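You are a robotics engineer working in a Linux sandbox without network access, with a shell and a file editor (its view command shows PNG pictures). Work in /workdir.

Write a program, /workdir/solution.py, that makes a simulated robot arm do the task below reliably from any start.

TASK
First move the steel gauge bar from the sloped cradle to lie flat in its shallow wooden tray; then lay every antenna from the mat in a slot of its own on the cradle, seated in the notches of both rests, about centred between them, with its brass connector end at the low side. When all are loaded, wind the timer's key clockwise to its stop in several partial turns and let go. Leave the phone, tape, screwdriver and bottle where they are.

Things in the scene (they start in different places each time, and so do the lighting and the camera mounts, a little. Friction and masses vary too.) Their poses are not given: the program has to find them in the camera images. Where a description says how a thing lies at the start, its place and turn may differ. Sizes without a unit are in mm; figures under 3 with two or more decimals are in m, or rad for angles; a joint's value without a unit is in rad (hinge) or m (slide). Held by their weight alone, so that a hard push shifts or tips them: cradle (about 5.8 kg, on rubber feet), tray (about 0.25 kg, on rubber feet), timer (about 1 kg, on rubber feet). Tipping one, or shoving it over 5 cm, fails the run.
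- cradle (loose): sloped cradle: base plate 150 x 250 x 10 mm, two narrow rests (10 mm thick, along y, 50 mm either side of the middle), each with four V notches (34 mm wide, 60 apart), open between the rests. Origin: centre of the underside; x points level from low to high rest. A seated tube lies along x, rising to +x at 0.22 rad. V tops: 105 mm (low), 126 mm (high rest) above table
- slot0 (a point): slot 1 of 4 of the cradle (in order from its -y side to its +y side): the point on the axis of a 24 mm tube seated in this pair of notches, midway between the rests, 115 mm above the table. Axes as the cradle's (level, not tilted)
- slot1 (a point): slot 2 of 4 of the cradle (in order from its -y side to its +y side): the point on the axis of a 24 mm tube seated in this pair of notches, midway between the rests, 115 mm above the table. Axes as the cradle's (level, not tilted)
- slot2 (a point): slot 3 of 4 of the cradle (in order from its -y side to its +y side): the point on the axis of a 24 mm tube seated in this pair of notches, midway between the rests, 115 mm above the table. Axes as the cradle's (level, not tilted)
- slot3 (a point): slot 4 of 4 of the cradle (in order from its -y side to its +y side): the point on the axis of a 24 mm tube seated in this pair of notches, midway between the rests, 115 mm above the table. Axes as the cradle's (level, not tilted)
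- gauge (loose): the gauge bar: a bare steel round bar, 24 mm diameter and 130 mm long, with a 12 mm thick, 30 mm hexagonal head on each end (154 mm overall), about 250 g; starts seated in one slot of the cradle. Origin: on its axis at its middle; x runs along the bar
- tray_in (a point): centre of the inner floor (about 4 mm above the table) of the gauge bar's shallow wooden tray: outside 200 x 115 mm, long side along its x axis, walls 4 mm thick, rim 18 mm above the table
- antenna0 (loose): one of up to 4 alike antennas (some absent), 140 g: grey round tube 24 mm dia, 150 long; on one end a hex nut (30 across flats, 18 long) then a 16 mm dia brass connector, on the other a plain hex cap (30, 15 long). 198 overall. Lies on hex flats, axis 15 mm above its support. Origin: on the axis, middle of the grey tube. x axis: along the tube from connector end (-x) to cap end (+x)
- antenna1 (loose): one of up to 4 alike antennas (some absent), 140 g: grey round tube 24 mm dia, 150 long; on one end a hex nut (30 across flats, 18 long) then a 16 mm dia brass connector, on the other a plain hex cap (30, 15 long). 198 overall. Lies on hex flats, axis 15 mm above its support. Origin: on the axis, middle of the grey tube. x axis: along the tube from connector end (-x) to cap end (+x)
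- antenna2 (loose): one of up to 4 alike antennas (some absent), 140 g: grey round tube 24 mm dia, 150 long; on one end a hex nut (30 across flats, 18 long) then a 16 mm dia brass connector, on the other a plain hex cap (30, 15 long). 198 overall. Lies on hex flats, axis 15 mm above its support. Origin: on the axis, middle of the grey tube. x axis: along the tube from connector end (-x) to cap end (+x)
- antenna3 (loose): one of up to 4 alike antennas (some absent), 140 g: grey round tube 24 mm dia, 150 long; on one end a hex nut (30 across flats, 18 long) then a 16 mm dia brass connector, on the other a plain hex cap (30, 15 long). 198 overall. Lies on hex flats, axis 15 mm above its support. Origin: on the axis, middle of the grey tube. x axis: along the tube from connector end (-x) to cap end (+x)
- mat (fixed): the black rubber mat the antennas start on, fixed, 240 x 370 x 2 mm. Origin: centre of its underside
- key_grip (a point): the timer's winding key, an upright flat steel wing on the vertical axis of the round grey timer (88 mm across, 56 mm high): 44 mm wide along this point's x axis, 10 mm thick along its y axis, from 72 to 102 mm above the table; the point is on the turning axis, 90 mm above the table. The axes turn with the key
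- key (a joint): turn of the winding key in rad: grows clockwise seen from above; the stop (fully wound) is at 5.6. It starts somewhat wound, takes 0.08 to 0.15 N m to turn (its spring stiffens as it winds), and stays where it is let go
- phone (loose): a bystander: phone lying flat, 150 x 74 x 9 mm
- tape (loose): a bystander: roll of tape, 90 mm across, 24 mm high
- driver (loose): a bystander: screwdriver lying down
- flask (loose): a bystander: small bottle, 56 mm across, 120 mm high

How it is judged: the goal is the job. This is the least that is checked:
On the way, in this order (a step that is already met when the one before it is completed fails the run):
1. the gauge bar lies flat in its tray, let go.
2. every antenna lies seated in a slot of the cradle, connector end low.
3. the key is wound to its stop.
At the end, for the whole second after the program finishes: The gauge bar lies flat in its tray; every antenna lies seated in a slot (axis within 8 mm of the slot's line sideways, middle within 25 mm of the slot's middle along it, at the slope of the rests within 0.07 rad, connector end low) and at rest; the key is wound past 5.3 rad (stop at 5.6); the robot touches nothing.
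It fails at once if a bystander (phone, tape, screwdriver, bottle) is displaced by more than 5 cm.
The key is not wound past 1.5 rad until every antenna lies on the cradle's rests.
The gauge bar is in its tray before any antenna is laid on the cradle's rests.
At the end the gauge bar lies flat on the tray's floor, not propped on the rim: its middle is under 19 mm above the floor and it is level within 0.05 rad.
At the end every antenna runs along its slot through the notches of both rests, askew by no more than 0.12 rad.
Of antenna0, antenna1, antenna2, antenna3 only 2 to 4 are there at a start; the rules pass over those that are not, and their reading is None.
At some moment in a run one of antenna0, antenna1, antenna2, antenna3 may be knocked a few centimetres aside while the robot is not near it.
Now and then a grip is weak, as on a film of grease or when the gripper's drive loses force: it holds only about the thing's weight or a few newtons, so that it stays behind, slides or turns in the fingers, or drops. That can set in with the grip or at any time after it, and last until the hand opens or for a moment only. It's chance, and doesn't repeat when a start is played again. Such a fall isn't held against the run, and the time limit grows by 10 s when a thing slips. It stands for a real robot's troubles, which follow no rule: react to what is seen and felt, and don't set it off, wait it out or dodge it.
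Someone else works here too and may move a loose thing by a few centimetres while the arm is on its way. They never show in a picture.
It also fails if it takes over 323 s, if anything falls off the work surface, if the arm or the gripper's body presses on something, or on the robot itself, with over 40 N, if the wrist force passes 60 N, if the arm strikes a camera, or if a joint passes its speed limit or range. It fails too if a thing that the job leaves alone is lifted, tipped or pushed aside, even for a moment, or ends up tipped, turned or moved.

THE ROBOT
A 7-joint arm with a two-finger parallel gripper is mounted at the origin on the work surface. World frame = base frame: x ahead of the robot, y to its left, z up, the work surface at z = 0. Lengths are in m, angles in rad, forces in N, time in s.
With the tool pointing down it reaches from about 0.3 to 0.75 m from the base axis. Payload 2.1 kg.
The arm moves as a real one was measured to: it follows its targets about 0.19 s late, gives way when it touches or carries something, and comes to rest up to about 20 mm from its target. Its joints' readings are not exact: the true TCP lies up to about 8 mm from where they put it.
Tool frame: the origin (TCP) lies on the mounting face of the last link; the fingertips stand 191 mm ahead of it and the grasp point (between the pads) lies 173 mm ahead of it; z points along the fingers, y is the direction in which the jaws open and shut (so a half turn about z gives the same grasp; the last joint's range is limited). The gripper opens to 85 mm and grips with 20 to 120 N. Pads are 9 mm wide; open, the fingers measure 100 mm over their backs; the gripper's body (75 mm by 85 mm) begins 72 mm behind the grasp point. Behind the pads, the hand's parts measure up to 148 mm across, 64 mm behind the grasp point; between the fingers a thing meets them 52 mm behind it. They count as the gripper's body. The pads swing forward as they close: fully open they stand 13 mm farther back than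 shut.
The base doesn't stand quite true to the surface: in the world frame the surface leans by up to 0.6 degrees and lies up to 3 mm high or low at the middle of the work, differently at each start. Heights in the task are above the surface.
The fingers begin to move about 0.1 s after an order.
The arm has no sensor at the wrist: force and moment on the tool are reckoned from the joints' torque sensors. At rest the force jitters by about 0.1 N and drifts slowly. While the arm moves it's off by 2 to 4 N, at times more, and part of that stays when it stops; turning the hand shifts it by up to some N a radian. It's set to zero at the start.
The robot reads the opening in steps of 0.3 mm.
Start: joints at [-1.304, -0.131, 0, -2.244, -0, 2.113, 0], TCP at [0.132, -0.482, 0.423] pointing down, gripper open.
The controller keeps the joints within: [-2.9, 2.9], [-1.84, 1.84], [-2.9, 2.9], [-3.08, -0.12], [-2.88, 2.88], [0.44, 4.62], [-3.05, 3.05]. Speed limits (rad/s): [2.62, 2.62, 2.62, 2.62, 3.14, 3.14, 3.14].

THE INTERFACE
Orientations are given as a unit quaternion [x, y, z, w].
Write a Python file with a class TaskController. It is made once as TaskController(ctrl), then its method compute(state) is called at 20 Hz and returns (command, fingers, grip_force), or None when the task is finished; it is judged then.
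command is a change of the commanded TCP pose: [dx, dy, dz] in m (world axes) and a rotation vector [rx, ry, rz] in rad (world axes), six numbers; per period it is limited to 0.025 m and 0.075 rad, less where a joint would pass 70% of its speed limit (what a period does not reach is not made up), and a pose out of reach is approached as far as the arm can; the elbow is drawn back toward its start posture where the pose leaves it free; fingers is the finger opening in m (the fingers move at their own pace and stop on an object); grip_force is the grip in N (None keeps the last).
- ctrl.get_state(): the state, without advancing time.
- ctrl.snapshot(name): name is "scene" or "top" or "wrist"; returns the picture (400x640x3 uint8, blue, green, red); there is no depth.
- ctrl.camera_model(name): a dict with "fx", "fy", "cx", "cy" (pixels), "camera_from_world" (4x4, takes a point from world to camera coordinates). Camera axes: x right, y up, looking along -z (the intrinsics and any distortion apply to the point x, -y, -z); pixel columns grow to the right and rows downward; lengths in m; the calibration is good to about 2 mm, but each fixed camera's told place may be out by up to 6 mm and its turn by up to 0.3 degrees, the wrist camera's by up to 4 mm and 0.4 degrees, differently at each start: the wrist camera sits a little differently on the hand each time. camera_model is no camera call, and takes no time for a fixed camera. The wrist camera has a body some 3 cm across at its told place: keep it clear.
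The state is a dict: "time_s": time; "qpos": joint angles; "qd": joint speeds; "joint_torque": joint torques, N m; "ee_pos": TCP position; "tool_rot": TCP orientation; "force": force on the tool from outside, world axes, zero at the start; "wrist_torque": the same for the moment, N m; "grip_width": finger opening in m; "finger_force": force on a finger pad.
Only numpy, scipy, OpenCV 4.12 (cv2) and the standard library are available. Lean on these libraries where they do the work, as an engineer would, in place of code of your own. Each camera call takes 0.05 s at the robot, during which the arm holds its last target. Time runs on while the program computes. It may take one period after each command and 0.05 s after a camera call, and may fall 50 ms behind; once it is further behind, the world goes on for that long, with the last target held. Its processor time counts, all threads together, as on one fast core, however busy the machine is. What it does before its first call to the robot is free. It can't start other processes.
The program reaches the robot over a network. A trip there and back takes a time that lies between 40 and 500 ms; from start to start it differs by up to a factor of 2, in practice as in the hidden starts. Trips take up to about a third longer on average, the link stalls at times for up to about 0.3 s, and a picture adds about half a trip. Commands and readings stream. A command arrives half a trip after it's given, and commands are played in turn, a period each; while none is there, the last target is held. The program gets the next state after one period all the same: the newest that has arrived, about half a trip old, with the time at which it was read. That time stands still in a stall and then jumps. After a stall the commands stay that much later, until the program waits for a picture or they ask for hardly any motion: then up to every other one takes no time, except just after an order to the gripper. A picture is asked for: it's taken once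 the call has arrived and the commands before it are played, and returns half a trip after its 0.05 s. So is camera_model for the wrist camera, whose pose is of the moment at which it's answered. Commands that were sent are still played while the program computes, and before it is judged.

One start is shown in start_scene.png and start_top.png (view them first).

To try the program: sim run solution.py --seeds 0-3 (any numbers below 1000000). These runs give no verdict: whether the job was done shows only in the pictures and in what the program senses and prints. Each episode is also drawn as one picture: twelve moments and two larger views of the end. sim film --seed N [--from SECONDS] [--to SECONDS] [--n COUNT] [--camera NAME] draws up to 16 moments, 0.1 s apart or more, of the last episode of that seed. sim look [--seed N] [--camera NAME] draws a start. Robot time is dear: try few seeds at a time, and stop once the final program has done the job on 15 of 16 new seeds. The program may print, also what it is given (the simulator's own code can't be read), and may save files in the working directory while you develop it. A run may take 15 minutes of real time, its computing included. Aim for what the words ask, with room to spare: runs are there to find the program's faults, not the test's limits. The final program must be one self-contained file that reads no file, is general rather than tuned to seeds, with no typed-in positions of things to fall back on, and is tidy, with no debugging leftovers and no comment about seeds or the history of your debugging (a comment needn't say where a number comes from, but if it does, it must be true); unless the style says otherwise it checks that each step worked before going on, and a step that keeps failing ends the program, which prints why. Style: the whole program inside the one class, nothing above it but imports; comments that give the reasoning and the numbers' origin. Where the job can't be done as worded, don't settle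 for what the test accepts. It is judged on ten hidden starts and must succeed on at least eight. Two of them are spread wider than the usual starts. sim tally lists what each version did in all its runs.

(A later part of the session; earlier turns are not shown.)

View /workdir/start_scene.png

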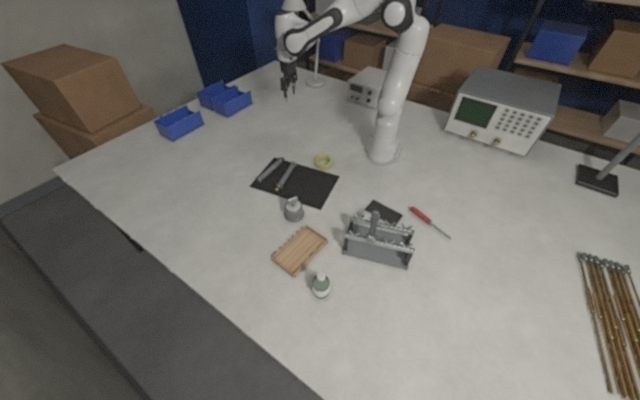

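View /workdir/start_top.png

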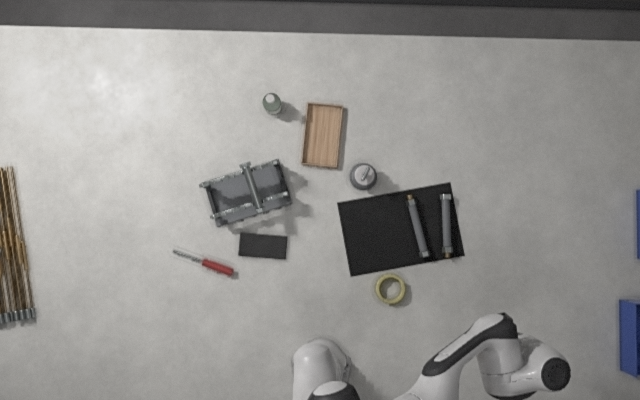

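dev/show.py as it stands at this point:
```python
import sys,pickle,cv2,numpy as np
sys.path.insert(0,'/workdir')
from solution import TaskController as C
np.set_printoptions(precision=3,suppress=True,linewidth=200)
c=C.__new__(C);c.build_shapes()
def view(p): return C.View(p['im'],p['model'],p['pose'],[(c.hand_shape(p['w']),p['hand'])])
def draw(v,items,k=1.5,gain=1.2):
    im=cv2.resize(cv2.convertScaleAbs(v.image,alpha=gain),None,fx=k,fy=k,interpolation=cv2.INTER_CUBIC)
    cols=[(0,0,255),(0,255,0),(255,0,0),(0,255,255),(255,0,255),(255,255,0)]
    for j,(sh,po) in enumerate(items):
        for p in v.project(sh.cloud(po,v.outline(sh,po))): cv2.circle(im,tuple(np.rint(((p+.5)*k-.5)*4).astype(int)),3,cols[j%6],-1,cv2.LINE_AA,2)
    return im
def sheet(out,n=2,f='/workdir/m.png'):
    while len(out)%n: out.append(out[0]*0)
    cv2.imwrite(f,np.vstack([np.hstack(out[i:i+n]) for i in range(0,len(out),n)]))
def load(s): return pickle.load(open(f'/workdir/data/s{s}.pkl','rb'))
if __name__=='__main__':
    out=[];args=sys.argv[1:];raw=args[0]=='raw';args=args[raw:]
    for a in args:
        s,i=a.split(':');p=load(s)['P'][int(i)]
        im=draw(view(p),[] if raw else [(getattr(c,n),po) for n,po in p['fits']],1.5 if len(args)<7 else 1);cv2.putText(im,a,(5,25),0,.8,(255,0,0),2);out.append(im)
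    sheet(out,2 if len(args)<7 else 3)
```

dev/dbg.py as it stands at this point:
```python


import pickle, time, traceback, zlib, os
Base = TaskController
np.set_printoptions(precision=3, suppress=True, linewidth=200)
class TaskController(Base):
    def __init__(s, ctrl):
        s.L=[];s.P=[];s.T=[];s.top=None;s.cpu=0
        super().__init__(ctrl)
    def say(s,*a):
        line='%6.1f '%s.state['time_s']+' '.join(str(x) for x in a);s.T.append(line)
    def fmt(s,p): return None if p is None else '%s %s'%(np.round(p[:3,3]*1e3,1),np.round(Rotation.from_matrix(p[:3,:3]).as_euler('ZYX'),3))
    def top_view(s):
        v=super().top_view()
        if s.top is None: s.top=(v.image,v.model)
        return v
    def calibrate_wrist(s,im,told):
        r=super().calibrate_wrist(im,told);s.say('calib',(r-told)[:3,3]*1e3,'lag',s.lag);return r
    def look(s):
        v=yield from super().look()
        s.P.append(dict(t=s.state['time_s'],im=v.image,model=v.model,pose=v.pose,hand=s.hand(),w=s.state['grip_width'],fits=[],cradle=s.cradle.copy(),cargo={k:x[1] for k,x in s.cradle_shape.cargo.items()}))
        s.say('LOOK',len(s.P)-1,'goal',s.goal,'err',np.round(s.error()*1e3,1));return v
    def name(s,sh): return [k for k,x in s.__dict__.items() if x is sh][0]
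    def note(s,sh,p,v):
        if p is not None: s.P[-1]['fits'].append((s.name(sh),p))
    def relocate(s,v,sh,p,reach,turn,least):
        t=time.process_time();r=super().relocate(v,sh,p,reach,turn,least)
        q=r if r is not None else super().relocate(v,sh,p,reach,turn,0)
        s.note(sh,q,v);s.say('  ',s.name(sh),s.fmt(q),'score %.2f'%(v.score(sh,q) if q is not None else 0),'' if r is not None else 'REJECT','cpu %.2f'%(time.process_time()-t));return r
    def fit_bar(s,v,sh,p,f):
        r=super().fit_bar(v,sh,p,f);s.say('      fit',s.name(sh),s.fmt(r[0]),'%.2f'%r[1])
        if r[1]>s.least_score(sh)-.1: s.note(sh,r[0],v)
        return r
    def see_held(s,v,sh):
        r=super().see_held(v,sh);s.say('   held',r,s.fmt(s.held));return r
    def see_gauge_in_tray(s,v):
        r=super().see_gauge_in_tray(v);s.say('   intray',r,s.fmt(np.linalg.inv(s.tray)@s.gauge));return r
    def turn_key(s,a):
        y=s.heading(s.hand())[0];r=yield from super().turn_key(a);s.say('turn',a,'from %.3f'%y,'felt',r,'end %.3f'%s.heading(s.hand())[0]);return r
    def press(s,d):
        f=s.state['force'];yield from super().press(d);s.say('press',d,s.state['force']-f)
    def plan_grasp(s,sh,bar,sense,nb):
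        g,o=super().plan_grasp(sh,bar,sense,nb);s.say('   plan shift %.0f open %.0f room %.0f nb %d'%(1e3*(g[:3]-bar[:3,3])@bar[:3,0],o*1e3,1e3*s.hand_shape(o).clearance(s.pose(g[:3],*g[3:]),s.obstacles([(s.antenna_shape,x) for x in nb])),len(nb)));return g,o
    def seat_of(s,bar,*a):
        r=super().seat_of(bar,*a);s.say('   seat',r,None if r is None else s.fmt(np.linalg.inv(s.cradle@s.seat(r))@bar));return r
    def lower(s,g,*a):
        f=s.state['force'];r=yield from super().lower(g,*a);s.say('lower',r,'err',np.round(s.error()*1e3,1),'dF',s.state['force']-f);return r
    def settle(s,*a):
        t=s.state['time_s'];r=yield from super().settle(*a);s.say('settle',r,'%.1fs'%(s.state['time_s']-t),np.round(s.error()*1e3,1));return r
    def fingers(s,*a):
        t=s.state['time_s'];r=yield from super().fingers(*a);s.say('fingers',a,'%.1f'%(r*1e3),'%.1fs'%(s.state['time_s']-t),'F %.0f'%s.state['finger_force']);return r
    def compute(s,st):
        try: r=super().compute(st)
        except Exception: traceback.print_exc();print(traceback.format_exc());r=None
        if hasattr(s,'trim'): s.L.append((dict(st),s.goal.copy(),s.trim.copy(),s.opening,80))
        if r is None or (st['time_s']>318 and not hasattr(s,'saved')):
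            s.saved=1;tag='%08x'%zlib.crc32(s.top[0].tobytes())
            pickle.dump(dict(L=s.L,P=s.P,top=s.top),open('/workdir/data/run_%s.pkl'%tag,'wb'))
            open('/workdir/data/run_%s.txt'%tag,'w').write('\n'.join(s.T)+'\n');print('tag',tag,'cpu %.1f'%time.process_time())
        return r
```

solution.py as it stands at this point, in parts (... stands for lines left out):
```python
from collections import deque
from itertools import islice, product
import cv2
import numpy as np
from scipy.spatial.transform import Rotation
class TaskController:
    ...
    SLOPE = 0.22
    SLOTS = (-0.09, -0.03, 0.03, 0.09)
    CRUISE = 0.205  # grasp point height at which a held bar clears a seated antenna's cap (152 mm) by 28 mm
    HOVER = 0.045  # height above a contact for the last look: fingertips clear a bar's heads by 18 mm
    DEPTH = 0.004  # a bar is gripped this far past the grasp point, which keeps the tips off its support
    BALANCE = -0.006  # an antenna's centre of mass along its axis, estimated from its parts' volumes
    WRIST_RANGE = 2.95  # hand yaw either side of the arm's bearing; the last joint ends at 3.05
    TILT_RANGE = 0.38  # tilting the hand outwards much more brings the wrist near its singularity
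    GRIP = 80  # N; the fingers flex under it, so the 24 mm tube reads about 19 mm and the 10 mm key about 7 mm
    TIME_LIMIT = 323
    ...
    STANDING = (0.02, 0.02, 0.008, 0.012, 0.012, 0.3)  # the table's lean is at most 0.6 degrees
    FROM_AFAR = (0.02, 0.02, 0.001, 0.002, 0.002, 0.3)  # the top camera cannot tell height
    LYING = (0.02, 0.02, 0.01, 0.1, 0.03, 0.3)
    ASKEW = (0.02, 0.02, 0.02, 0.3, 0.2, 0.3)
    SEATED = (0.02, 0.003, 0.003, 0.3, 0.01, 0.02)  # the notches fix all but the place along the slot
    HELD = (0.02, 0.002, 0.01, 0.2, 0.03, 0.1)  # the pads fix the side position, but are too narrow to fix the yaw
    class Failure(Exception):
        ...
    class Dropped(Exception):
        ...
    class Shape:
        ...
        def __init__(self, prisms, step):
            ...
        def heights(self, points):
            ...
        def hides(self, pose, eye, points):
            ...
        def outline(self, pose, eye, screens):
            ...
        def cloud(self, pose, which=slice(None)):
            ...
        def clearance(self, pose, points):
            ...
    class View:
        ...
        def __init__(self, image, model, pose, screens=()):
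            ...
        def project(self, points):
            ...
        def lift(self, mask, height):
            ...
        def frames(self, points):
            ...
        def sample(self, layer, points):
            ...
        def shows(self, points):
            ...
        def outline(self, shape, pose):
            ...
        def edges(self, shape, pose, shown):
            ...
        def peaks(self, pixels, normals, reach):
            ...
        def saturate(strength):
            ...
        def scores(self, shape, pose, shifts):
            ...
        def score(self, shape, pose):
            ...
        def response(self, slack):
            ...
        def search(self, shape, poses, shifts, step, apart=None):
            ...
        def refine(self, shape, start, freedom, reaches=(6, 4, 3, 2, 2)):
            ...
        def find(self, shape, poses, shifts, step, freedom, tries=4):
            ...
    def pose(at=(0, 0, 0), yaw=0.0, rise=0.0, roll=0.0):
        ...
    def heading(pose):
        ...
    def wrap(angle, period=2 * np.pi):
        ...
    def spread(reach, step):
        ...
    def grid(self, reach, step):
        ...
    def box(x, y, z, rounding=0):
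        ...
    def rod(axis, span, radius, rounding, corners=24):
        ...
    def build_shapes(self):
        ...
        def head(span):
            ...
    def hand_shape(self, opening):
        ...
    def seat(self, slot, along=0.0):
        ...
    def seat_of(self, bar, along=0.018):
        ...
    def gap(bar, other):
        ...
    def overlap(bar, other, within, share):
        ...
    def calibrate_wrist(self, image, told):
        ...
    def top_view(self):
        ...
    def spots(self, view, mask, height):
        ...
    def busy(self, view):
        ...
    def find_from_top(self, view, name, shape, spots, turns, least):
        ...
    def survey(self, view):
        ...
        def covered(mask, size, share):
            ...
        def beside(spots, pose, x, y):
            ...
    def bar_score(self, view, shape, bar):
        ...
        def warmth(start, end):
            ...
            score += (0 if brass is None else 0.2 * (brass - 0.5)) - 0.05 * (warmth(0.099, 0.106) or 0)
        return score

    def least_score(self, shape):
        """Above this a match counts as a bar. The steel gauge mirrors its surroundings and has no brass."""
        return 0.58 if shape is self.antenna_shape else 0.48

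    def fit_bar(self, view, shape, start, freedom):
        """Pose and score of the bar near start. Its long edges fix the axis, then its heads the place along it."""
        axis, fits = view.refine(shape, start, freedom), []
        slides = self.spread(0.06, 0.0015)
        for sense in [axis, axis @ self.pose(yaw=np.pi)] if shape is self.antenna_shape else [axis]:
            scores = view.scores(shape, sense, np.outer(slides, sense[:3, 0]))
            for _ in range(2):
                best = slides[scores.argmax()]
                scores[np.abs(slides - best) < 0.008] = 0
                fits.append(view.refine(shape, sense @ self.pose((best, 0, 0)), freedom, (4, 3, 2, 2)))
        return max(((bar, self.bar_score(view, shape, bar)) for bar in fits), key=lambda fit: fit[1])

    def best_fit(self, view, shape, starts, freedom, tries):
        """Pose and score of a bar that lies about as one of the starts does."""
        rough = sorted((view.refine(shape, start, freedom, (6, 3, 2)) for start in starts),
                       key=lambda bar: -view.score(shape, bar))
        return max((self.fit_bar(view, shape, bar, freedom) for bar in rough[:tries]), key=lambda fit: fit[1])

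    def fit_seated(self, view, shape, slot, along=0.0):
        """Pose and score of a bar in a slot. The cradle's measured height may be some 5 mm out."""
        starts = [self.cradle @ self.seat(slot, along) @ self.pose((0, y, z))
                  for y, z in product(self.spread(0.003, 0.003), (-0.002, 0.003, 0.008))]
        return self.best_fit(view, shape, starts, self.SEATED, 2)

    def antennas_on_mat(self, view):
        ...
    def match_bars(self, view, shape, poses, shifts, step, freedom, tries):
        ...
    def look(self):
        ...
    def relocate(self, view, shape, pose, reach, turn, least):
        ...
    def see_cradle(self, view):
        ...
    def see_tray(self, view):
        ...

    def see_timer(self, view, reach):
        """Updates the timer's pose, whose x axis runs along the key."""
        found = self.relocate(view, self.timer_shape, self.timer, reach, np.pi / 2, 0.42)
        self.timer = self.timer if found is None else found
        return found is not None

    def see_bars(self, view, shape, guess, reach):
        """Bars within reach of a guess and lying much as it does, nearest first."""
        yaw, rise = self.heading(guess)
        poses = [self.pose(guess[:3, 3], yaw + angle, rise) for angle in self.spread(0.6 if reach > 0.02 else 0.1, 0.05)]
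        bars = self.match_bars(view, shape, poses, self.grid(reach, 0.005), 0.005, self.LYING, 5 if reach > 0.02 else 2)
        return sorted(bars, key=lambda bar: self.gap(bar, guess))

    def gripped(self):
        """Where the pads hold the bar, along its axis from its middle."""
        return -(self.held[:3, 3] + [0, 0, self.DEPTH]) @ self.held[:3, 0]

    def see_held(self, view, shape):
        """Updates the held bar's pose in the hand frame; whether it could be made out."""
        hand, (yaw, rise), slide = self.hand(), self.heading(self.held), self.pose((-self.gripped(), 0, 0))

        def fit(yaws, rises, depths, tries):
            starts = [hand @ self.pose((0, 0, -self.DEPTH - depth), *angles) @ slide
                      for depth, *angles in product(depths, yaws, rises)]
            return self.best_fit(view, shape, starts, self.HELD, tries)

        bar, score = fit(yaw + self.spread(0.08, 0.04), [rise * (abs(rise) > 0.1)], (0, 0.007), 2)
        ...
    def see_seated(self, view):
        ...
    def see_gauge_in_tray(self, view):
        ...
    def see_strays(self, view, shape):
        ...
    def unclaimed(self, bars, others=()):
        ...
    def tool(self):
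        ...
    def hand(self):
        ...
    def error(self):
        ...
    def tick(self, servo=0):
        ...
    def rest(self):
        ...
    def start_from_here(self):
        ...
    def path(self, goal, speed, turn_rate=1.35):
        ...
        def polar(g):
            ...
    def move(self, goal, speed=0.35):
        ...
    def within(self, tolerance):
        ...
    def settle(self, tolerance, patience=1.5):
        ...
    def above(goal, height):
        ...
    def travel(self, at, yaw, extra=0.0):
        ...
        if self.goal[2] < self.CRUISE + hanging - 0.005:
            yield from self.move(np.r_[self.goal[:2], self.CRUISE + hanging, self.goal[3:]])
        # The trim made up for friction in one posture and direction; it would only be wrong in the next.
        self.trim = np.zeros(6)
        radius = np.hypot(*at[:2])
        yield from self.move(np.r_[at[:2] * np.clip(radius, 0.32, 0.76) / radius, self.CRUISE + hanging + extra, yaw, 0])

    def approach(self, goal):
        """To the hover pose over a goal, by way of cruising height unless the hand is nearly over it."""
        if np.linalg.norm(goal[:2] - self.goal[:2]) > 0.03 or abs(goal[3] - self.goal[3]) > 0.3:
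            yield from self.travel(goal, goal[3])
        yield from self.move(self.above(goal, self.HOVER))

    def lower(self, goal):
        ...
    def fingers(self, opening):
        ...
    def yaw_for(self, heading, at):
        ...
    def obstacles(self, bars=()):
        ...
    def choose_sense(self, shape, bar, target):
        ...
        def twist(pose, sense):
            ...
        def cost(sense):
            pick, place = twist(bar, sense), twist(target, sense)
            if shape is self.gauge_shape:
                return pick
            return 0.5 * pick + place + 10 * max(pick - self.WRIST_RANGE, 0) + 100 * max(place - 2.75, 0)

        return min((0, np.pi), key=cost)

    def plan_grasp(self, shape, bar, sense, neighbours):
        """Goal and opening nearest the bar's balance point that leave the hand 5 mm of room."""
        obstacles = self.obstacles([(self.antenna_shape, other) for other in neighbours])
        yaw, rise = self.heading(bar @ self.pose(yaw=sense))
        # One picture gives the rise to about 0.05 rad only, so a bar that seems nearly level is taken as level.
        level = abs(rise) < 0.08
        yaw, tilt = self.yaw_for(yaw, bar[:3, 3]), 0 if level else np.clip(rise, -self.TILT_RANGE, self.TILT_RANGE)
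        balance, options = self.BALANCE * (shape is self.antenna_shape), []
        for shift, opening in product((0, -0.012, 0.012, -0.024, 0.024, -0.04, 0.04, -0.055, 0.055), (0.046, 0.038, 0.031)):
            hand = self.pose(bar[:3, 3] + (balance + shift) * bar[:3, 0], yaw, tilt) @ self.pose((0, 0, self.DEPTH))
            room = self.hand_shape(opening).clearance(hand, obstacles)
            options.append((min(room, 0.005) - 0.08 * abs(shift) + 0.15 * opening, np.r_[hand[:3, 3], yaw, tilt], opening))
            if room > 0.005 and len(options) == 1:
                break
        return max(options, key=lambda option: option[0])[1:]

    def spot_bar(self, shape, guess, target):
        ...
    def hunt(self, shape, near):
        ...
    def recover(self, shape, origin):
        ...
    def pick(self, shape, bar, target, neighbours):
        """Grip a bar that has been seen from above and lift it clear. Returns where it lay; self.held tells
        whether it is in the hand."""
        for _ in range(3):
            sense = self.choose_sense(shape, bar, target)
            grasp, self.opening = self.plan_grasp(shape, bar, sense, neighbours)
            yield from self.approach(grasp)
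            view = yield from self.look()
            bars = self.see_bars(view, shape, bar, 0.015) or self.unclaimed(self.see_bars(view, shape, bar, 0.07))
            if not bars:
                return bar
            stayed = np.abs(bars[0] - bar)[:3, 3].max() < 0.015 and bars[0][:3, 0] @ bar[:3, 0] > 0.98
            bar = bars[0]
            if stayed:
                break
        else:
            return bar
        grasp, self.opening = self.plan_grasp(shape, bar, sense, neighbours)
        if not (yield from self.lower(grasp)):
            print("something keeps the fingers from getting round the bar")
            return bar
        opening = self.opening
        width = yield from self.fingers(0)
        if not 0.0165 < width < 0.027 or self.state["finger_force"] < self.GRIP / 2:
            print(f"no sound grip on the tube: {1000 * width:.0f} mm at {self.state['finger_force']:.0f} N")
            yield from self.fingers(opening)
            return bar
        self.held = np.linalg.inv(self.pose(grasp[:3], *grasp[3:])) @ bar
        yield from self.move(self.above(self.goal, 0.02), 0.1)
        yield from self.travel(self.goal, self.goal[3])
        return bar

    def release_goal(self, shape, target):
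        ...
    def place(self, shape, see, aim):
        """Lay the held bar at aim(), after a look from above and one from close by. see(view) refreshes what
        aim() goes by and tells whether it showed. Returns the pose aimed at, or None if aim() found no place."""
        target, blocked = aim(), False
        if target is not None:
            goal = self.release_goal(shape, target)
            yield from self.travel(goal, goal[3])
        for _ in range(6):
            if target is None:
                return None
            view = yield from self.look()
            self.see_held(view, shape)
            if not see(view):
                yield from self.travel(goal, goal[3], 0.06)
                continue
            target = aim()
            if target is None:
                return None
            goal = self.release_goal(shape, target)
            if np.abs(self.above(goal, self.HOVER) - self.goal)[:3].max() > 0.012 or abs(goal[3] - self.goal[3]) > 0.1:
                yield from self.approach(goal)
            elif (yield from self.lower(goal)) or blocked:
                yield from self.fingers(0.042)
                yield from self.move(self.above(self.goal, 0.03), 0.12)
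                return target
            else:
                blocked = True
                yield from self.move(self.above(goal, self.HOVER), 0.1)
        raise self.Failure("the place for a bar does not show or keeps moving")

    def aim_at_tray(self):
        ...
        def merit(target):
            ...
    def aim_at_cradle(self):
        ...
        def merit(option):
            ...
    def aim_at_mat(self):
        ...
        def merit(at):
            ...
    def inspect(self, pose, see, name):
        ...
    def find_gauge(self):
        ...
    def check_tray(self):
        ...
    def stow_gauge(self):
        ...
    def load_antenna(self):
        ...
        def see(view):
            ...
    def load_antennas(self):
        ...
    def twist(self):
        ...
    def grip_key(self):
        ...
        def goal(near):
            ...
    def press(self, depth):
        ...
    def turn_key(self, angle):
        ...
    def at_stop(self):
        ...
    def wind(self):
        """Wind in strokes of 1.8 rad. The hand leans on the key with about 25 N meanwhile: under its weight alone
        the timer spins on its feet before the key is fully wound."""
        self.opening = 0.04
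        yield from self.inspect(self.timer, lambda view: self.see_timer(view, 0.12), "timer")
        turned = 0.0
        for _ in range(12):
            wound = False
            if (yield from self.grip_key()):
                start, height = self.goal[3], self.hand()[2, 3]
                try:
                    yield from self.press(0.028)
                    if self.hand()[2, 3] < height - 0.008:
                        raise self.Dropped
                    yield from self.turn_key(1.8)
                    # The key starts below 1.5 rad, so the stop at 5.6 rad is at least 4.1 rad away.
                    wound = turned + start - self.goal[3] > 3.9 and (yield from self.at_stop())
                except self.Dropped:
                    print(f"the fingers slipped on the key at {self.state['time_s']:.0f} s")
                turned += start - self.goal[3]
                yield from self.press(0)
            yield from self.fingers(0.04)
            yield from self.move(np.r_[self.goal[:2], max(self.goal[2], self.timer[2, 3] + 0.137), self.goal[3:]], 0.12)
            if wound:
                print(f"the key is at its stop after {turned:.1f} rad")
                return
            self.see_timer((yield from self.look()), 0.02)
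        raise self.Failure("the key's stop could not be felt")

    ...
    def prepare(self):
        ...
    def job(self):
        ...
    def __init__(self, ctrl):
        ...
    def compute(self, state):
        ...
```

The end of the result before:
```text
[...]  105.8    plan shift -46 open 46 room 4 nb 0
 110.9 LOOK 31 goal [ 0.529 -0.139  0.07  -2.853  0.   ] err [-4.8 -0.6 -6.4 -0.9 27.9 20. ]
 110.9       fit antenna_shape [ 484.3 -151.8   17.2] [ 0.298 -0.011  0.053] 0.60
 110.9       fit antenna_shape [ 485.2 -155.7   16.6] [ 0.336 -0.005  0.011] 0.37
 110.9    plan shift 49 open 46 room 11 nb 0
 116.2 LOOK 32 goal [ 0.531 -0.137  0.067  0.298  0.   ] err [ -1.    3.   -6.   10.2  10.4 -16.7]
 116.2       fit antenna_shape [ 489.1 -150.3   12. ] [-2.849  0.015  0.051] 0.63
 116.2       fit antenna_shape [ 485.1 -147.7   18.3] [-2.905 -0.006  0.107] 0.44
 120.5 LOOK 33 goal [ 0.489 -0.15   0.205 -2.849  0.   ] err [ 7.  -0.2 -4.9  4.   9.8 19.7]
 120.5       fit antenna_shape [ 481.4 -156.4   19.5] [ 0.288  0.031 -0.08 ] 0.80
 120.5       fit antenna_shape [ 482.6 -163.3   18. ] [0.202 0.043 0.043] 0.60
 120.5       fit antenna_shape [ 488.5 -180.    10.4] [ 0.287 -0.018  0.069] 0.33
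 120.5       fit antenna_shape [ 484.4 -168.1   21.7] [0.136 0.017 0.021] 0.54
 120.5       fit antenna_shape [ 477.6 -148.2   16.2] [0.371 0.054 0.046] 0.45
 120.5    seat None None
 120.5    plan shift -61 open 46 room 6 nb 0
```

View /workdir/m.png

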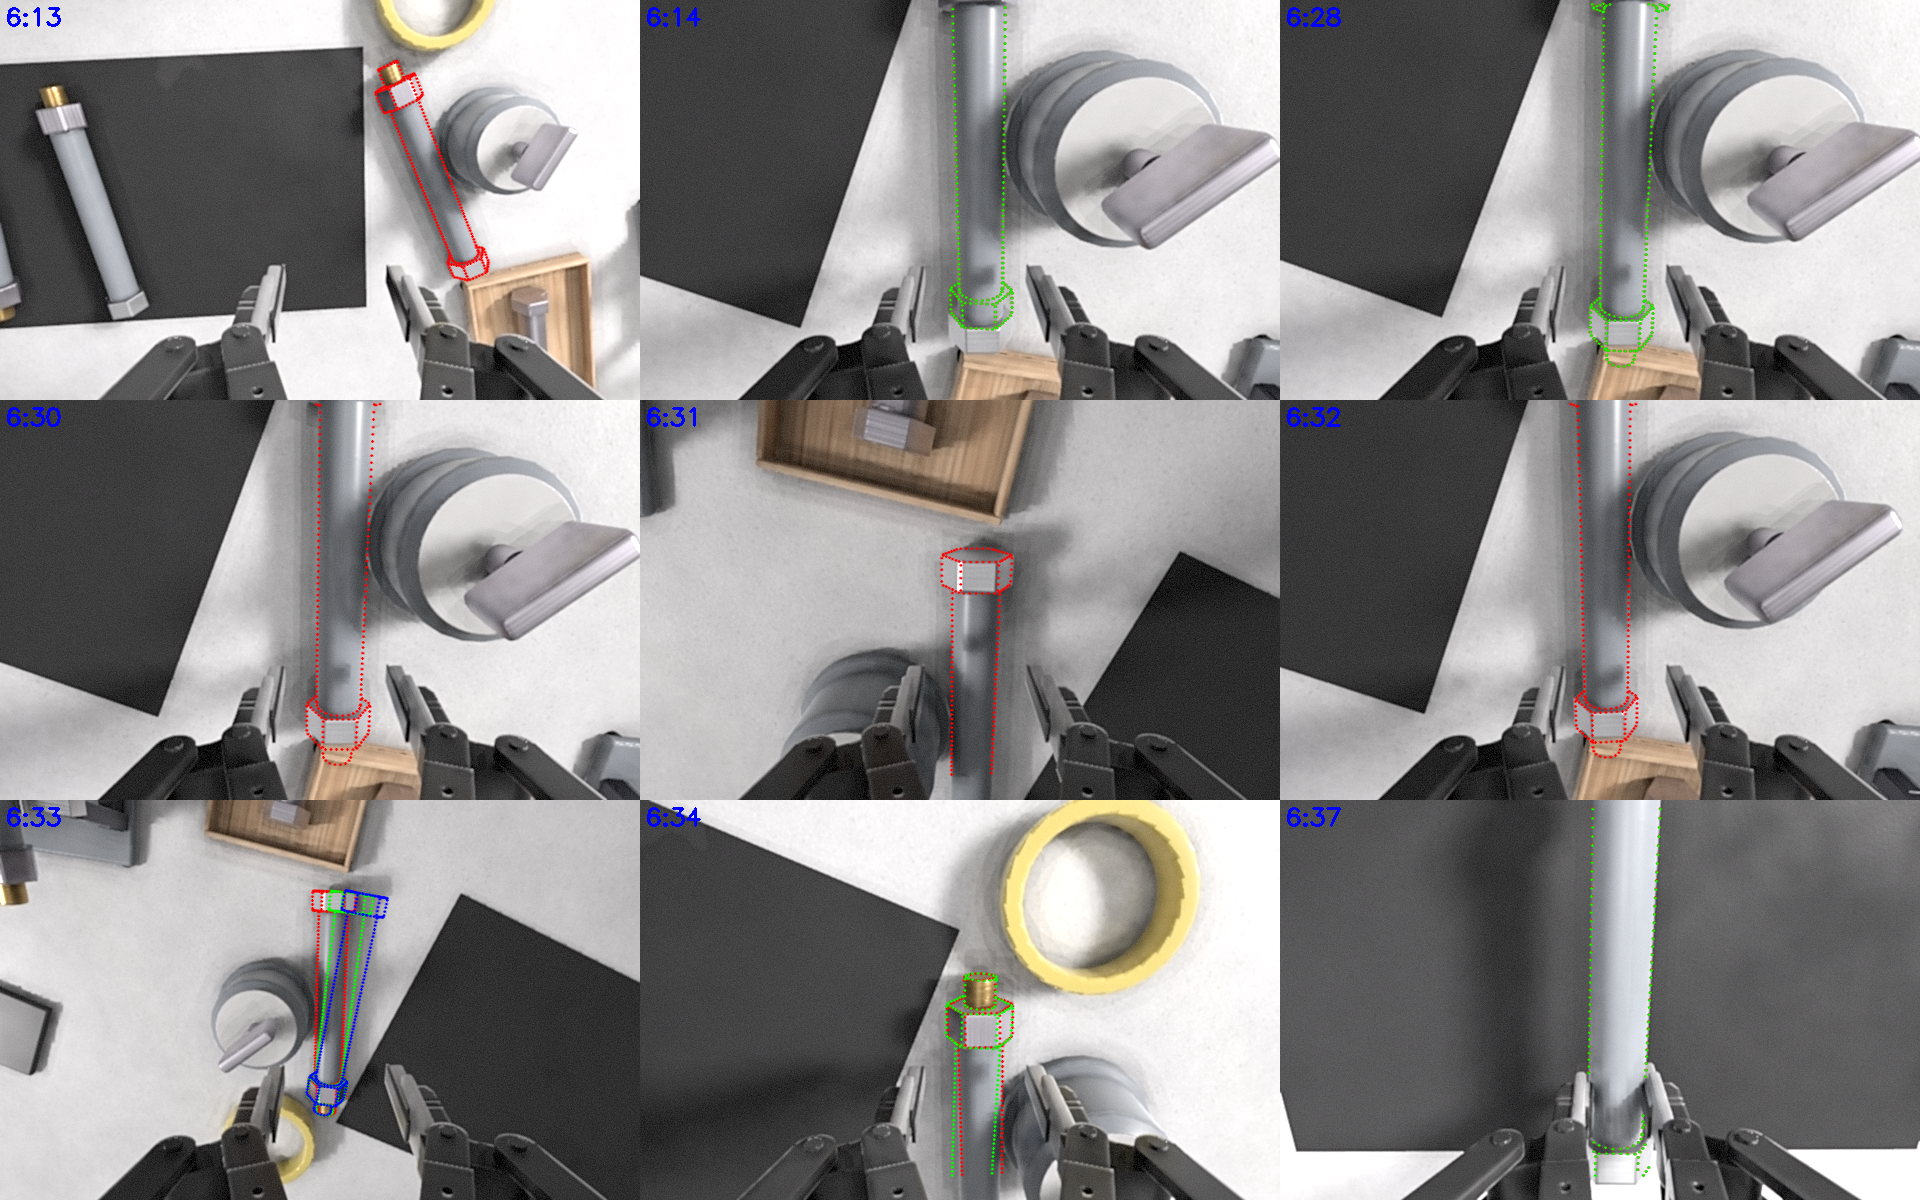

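```bash
cd /workdir; export OPENBLAS_NUM_THREADS=1; cat dev/key2.py; grep -hE "press|turn" data/s[4-7].txt; python3 dev/key2.py 4 5 6 7
```

View /workdir/m.png

```text
import sys;sys.path.insert(0,'dev')
from key import *
rows=[]
for s in sys.argv[1:]:
  for k in strokes(load(s)['L']):
    t=np.array([l[0]['time_s'] for l in k]);ok=np.r_[True,np.diff(t)>0];k=[l for l,o in zip(k,ok) if o];t=t[ok]
    y=np.unwrap([yaw(l[0]) for l in k]);rate=-np.gradient(y,t);F=np.array([l[0]['force'] for l in k]);t7=np.array([l[0]['joint_torque'][6] for l in k]);mz=np.array([l[0]['wrist_torque'][2] for l in k])
    ff=np.array([l[0]['finger_force'] for l in k]);w=np.array([l[0]['grip_width']*1e3 for l in k])
    r0=np.percentile(rate,75)
    rows.append(np.hstack([plot([(t7,-1,1.5,(0,0,255)),(mz,-1,1.5,(255,0,0))],620,250,'%s t7,Mz -1..1.5 turned %.2f'%(s,y[0]-y[-1])),plot([(np.clip(rate-r0,-.08,.02),-.08,.02,(0,0,0)),(ff-ff[3],-2,8,(200,0,200)),(w,4,9,(0,128,0))],620,250,'rate-r0 -.08...02, finger force -2..8, width 4..9'),plot([(F[:,2]-F[3,2],-10,40,(0,0,255)),(F[:,0]-F[3,0],-10,40,(255,0,0)),(F[:,1]-F[3,1],-10,40,(0,128,0))],620,250,'F -10..40')]))
cv2.imwrite('m.png',np.vstack(rows))
 120.1 press 0.028 [-1.695  0.529 15.46 ]
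 124.6 turn 1.8 from 2.461 felt None end 0.703
 125.5 press 0 [ -0.431   0.228 -13.229]
 133.4 press 0.028 [ 0.402 -0.34  14.655]
 137.9 turn 1.8 from 0.689 felt None end -1.100
 138.8 press 0 [  4.55   -1.931 -18.858]
 148.3 press 0.028 [-0.303 -0.127 13.233]
 152.8 turn 1.8 from 2.059 felt None end 0.295
 154.3 turn -0.45 from 0.295 felt None end 0.696
 156.1 turn 0.9 from 0.696 felt 0.27823854908930723 end 0.160
 157.0 press 0 [  0.503  -1.098 -12.086]
 100.3 press 0.028 [ 0.522  0.262 13.731]
 104.9 turn 1.8 from 0.017 felt None end -1.744
 105.9 press 0 [  3.844  -0.957 -16.333]
 116.0 press 0.028 [ 2.211  0.179 12.111]
 120.6 turn 1.8 from 1.399 felt None end -0.387
 121.5 press 0 [ -1.295   0.07  -10.376]
 129.7 press 0.028 [-2.367 -0.012 14.92 ]
 134.3 turn 1.8 from -0.398 felt None end -2.156
 135.8 turn -0.45 from -2.156 felt None end -1.761
 137.8 turn 0.9 from -1.761 felt -2.228554832297679 end -2.357
 138.8 press 0 [  1.252   0.51  -15.727]
 170.1 press 0.028 [-1.186  0.139 16.551]
 174.7 turn 1.8 from -0.271 felt None end -2.064
 175.6 press 0 [  5.542  -1.358 -19.592]
 186.2 press 0.028 [ 0.682 -0.042 12.994]
 190.8 turn 1.8 from 1.070 felt None end -0.691
 191.7 press 0 [  3.891  -0.909 -16.97 ]
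 202.1 press 0.028 [-1.143 -0.163 16.456]
 206.7 turn 1.8 from 2.428 felt None end 0.637
 208.2 turn -0.45 from 0.637 felt None end 1.038
 210.4 turn 0.9 from 1.038 felt 0.5100135615063262 end 0.370
 212.0 turn -0.45 from 0.370 felt None end 0.768
 213.9 turn 0.9 from 0.768 felt 0.3519454931898605 end 0.212
 214.8 press 0 [ -0.837  -0.162 -12.335]
 119.5 press 0.028 [-0.93   0.819 15.081]
 124.0 turn 1.8 from -0.401 felt None end -2.189
 124.9 press 0 [  1.816  -1.624 -12.258]
 133.9 press 0.028 [ 0.501  0.547 13.288]
 138.4 turn 1.8 from 0.939 felt None end -0.846
 139.3 press 0 [-1.445  0.593 -9.742]
 149.0 press 0.028 [ 1.51  -0.401 11.586]
 153.5 turn 1.8 from 2.318 felt None end 0.555
 155.0 turn -0.45 from 0.555 felt None end 0.950
 157.2 turn 0.9 from 0.950 felt 0.38552063427989125 end 0.269
 158.7 turn -0.45 from 0.269 felt None end 0.658
 160.4 turn 0.9 from 0.658 felt 0.2502375133726023 end 0.134
 161.3 press 0 [ -0.04    1.968 -11.826]
```

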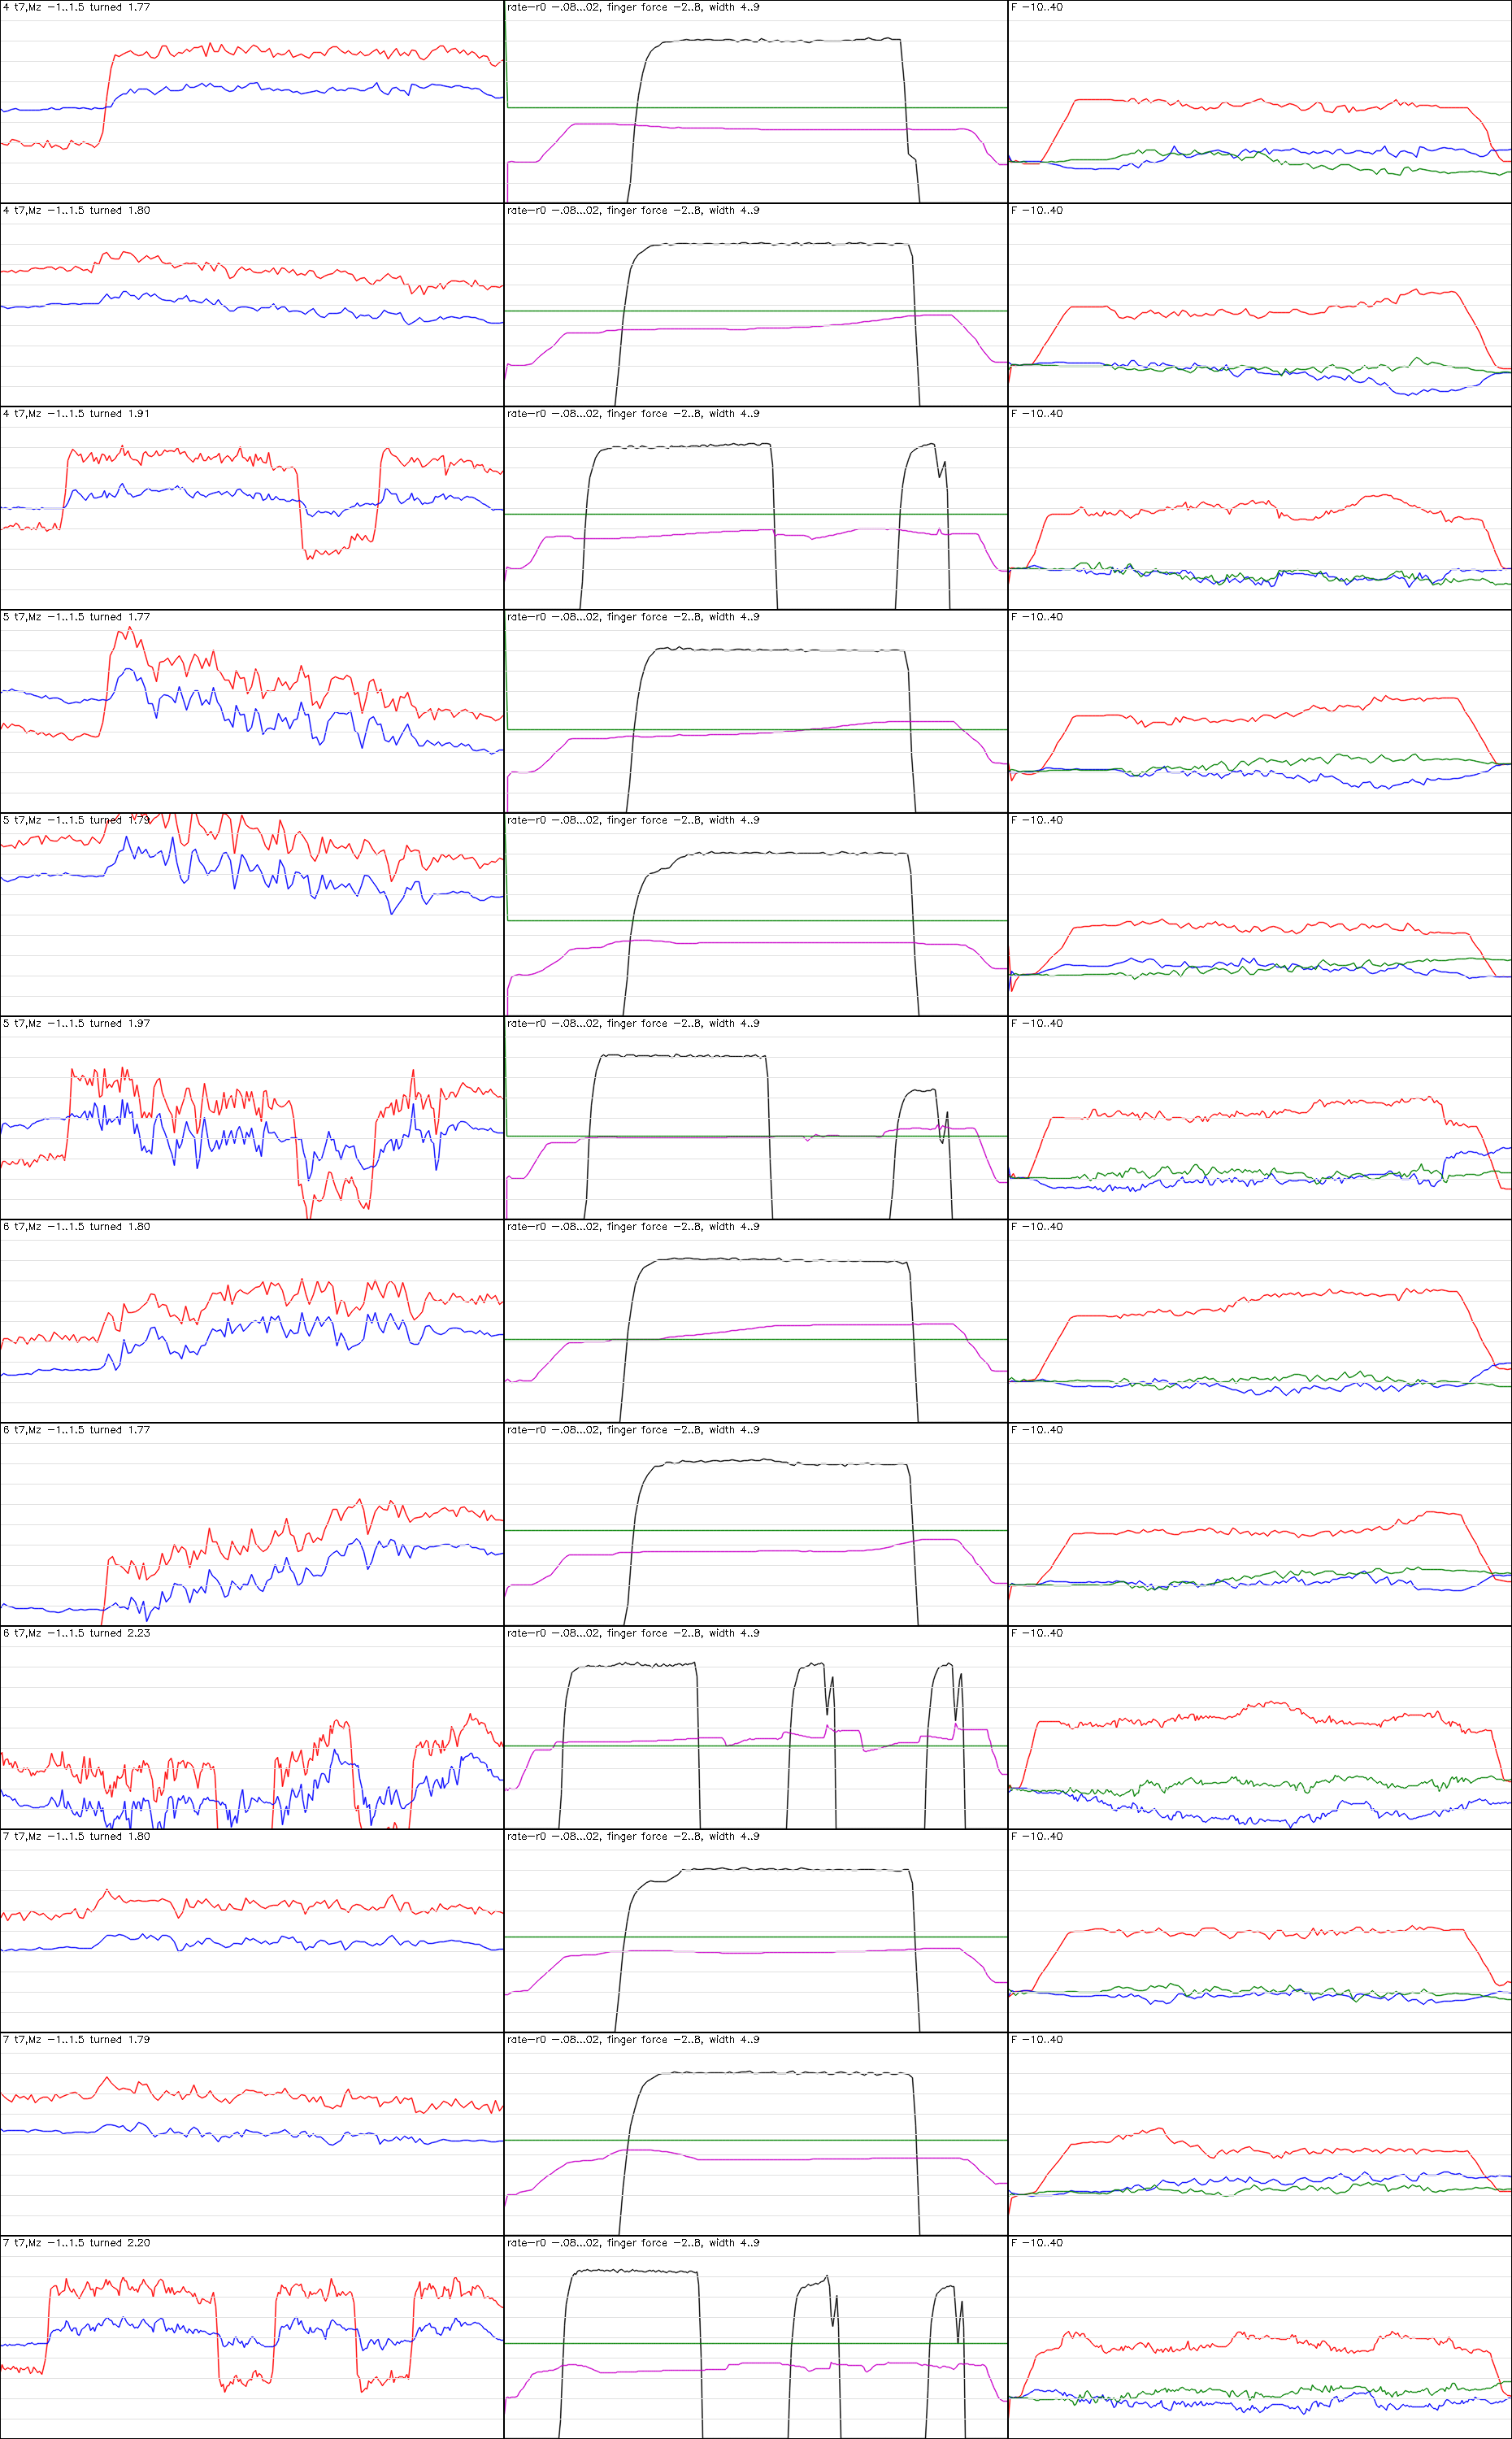

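```bash
cd /workdir; export OPENBLAS_NUM_THREADS=1; cat > dev/ed.py <<'E'
s=open('/workdir/solution.py').read()
def rep(a,b):
    global s
    assert s.count(a)==1,(s.count(a),a)
    s=s.replace(a,b)
def between(a,b,new):
    global s
    assert s.count(a)==1,(s.count(a),a)
    i=s.index(a);j=s.index(b,i);s=s[:i]+new+s[j:]
def save(): open('/workdir/solution.py','w').write(s)
E
PYTHONPATH=dev python3 - <<'E'
from ed import *
between("    def fit_bar(","    def fit_seated(",'''    def fit_bar(self, view, shape, start, freedom, doubt=0.0):
        """Pose and score of the bar near start. Its long edges fix the axis, then its heads the place along it.
        An antenna is also tried end for end, which has to score better by doubt."""
        axis, slides, fits = view.refine(shape, start, freedom), self.spread(0.06, 0.0015), []
        for flip in (0, np.pi) if shape is self.antenna_shape else (0,):
            sense = axis @ self.pose(yaw=flip)
            scores = view.scores(shape, sense, np.outer(slides, sense[:3, 0]))
            for _ in range(2):
                best = slides[scores.argmax()]
                scores[np.abs(slides - best) < 0.008] = 0
                bar = view.refine(shape, sense @ self.pose((best, 0, 0)), freedom, (4, 3, 2, 2))
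                fits.append((bar, self.bar_score(view, shape, bar) - doubt * (flip > 0)))
        return max(fits, key=lambda fit: fit[1])

    def best_fit(self, view, shape, starts, freedom, tries):
        """Pose and score of a known bar that lies about as one of the starts does."""
        rough = sorted((view.refine(shape, start, freedom, (6, 3, 2)) for start in starts),
                       key=lambda bar: -view.score(shape, bar))
        return max((self.fit_bar(view, shape, bar, freedom, 0.2) for bar in rough[:tries]), key=lambda fit: fit[1])

''')
between("    def see_bars(","    def gripped(",'''    def see_bars(self, view, shape, guess, reach):
        """Bars within reach of a guess and lying much as it does, nearest first."""
        yaw, rise = self.heading(guess)
        poses = [self.pose(guess[:3, 3], yaw + angle, rise) for angle in self.spread(0.6, 0.05)]
        bars = self.match_bars(view, shape, poses, self.grid(reach, 0.005), 0.005, self.LYING, 6)
        return sorted(bars, key=lambda bar: self.gap(bar, guess))

    def see_again(self, view, shape, bar):
        """A closer measurement of a bar that was just seen, or None if it is no longer there."""
        poses = [bar @ self.pose(yaw=angle) for angle in self.spread(0.06, 0.03)]
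        shifts = np.array(list(product(self.spread(0.012, 0.004), self.spread(0.012, 0.004), self.spread(0.005, 0.005))))
        starts = islice(view.search(shape, poses, shifts, 0.004, apart=0.005), 20)
        found, score = self.best_fit(view, shape, starts, self.LYING, 3)
        return found if score > self.least_score(shape) - 0.12 and np.abs(found - bar)[:3, 3].max() < 0.018 else None

''')
between("        for _ in range(3):\n            sense = self.choose_sense","        if not (yield from self.lower(grasp)):",'''        grasp, self.opening = self.plan_grasp(shape, bar, target, neighbours)
        for _ in range(3):
            yield from self.approach(grasp)
            view = yield from self.look()
            found = self.see_again(view, shape, bar)
            bars = self.unclaimed(self.see_bars(view, shape, bar, 0.07)) if found is None else [found]
            if not bars:
                return bar
            bar = bars[0]
            grasp, self.opening = self.plan_grasp(shape, bar, target, neighbours)
            if found is not None and self.hovers_over(grasp, 0.016):
                break
        else:
            return bar
''')
rep('''    def plan_grasp(self, shape, bar, sense, neighbours):
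        """Goal and opening nearest the bar's balance point that leave the hand 5 mm of room."""
''','''    def plan_grasp(self, shape, bar, target, neighbours):
        """Goal and opening nearest the bar's balance point that leave the hand 5 mm of room.
        Between nearly equal choices, the one that the hand already hovers over wins."""
''')
rep("yaw, rise = self.heading(bar @ self.pose(yaw=sense))","yaw, rise = self.heading(bar @ self.pose(yaw=self.choose_sense(shape, bar, target)))")
rep('''            options.append((min(room, 0.005) - 0.08 * abs(shift) + 0.15 * opening, np.r_[hand[:3, 3], yaw, tilt], opening))
''','''            goal = np.r_[hand[:3, 3], yaw, tilt]
            merit = min(room, 0.005) - 0.08 * abs(shift) + 0.15 * opening + 0.002 * self.hovers_over(goal, 0.016)
            options.append((merit, goal, opening))
''')
rep('''    def approach(self, goal):''','''    def hovers_over(self, goal, tolerance):
        off = np.abs(self.above(goal, self.HOVER) - self.goal)
        return off[:3].max() < tolerance and off[3] < 0.12

    def approach(self, goal):''')
rep("if np.abs(self.above(goal, self.HOVER) - self.goal)[:3].max() > 0.012 or abs(goal[3] - self.goal[3]) > 0.1:","if not self.hovers_over(goal, 0.012):")
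rep("            return 0.5 * pick + place + 10 * max(pick - self.WRIST_RANGE, 0) + 100 * max(place - 2.75, 0)","            return 0.5 * pick + place + 10 * max(pick - self.WRIST_RANGE, 0) + 100 * max(place - 2.75, 0)")
rep("leans on the key with about 25 N","leans on the key with about 20 N")
rep("self.press(0.028)","self.press(0.034)")
rep('''                return
            self.see_timer((yield from self.look()), 0.02)
''','''                return
            if turned > 9:  # even allowing for slips, the stop should have come long before
                break
            self.see_timer((yield from self.look()), 0.02)
''')
save()
E
sed -i 's/def fit_bar(s,v,sh,p,f):/def fit_bar(s,v,sh,p,*f):/; s/super().fit_bar(v,sh,p,f)/super().fit_bar(v,sh,p,*f)/' dev/dbg.py
cat > dev/t6.py <<'E'
import sys,re,time;sys.path.insert(0,'dev')
from show import *
from scipy.spatial.transform import Rotation as R
def fmt(p): return None if p is None else '%s %s'%(np.round(p[:3,3]*1e3,1),np.round(R.from_matrix(p[:3,:3]).as_euler('ZYX'),3))
D=load(6)
bar=c.pose((.4792,-.1572,.0173),.282)
for i in (14,28,30,31,32,34):
    v=view(D['P'][i]);t=time.process_time();b=c.see_again(v,c.antenna_shape,bar);print(i,fmt(b),b is not None and c.bar_score(v,c.antenna_shape,b),time.process_time()-t)
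# absent bars must be rejected
for i in (8,16,22,39,14):
    v=view(D['P'][i]);h=D['P'][i]['hand']
    print(i,[c.see_again(v,c.antenna_shape,h@c.pose((.006,y,-.052),a)) is not None for y in (0,.03,-.03,.045,-.05) for a in (0,.3)])
E
python3 dev/t6.py
```

```text
14 [ 476.1 -153.8   11.4] [ 0.296 -0.006  0.014] 0.5284637812812857 0.18367731100000007
28 [ 475.1 -154.    12.9] [0.292 0.002 0.004] 0.5238780827297422 0.18156158099999997
30 [ 485.7 -151.4   18. ] [ 0.29  -0.015 -0.026] 0.521038556608528 0.18019282999999997
31 [ 484.6 -151.7   17.3] [ 0.298 -0.022 -0.053] 0.612082427151381 0.1697736459999999
32 [ 487.  -151.1   14.6] [ 0.291 -0.033  0.007] 0.6062336773178746 0.17703726799999986
34 [ 486.1 -147.6   14.8] [ 0.308  0.004 -0.025] 0.7335802506576584 0.17584362899999983
8 [True, False, False, False, False, False, False, False, False, False]
16 [True, False, False, False, False, False, False, False, False, False]
22 [True, False, False, False, False, False, False, False, False, False]
39 [True, False, False, False, False, False, False, False, False, False]
14 [False, False, False, False, False, False, False, False, False, False]
```

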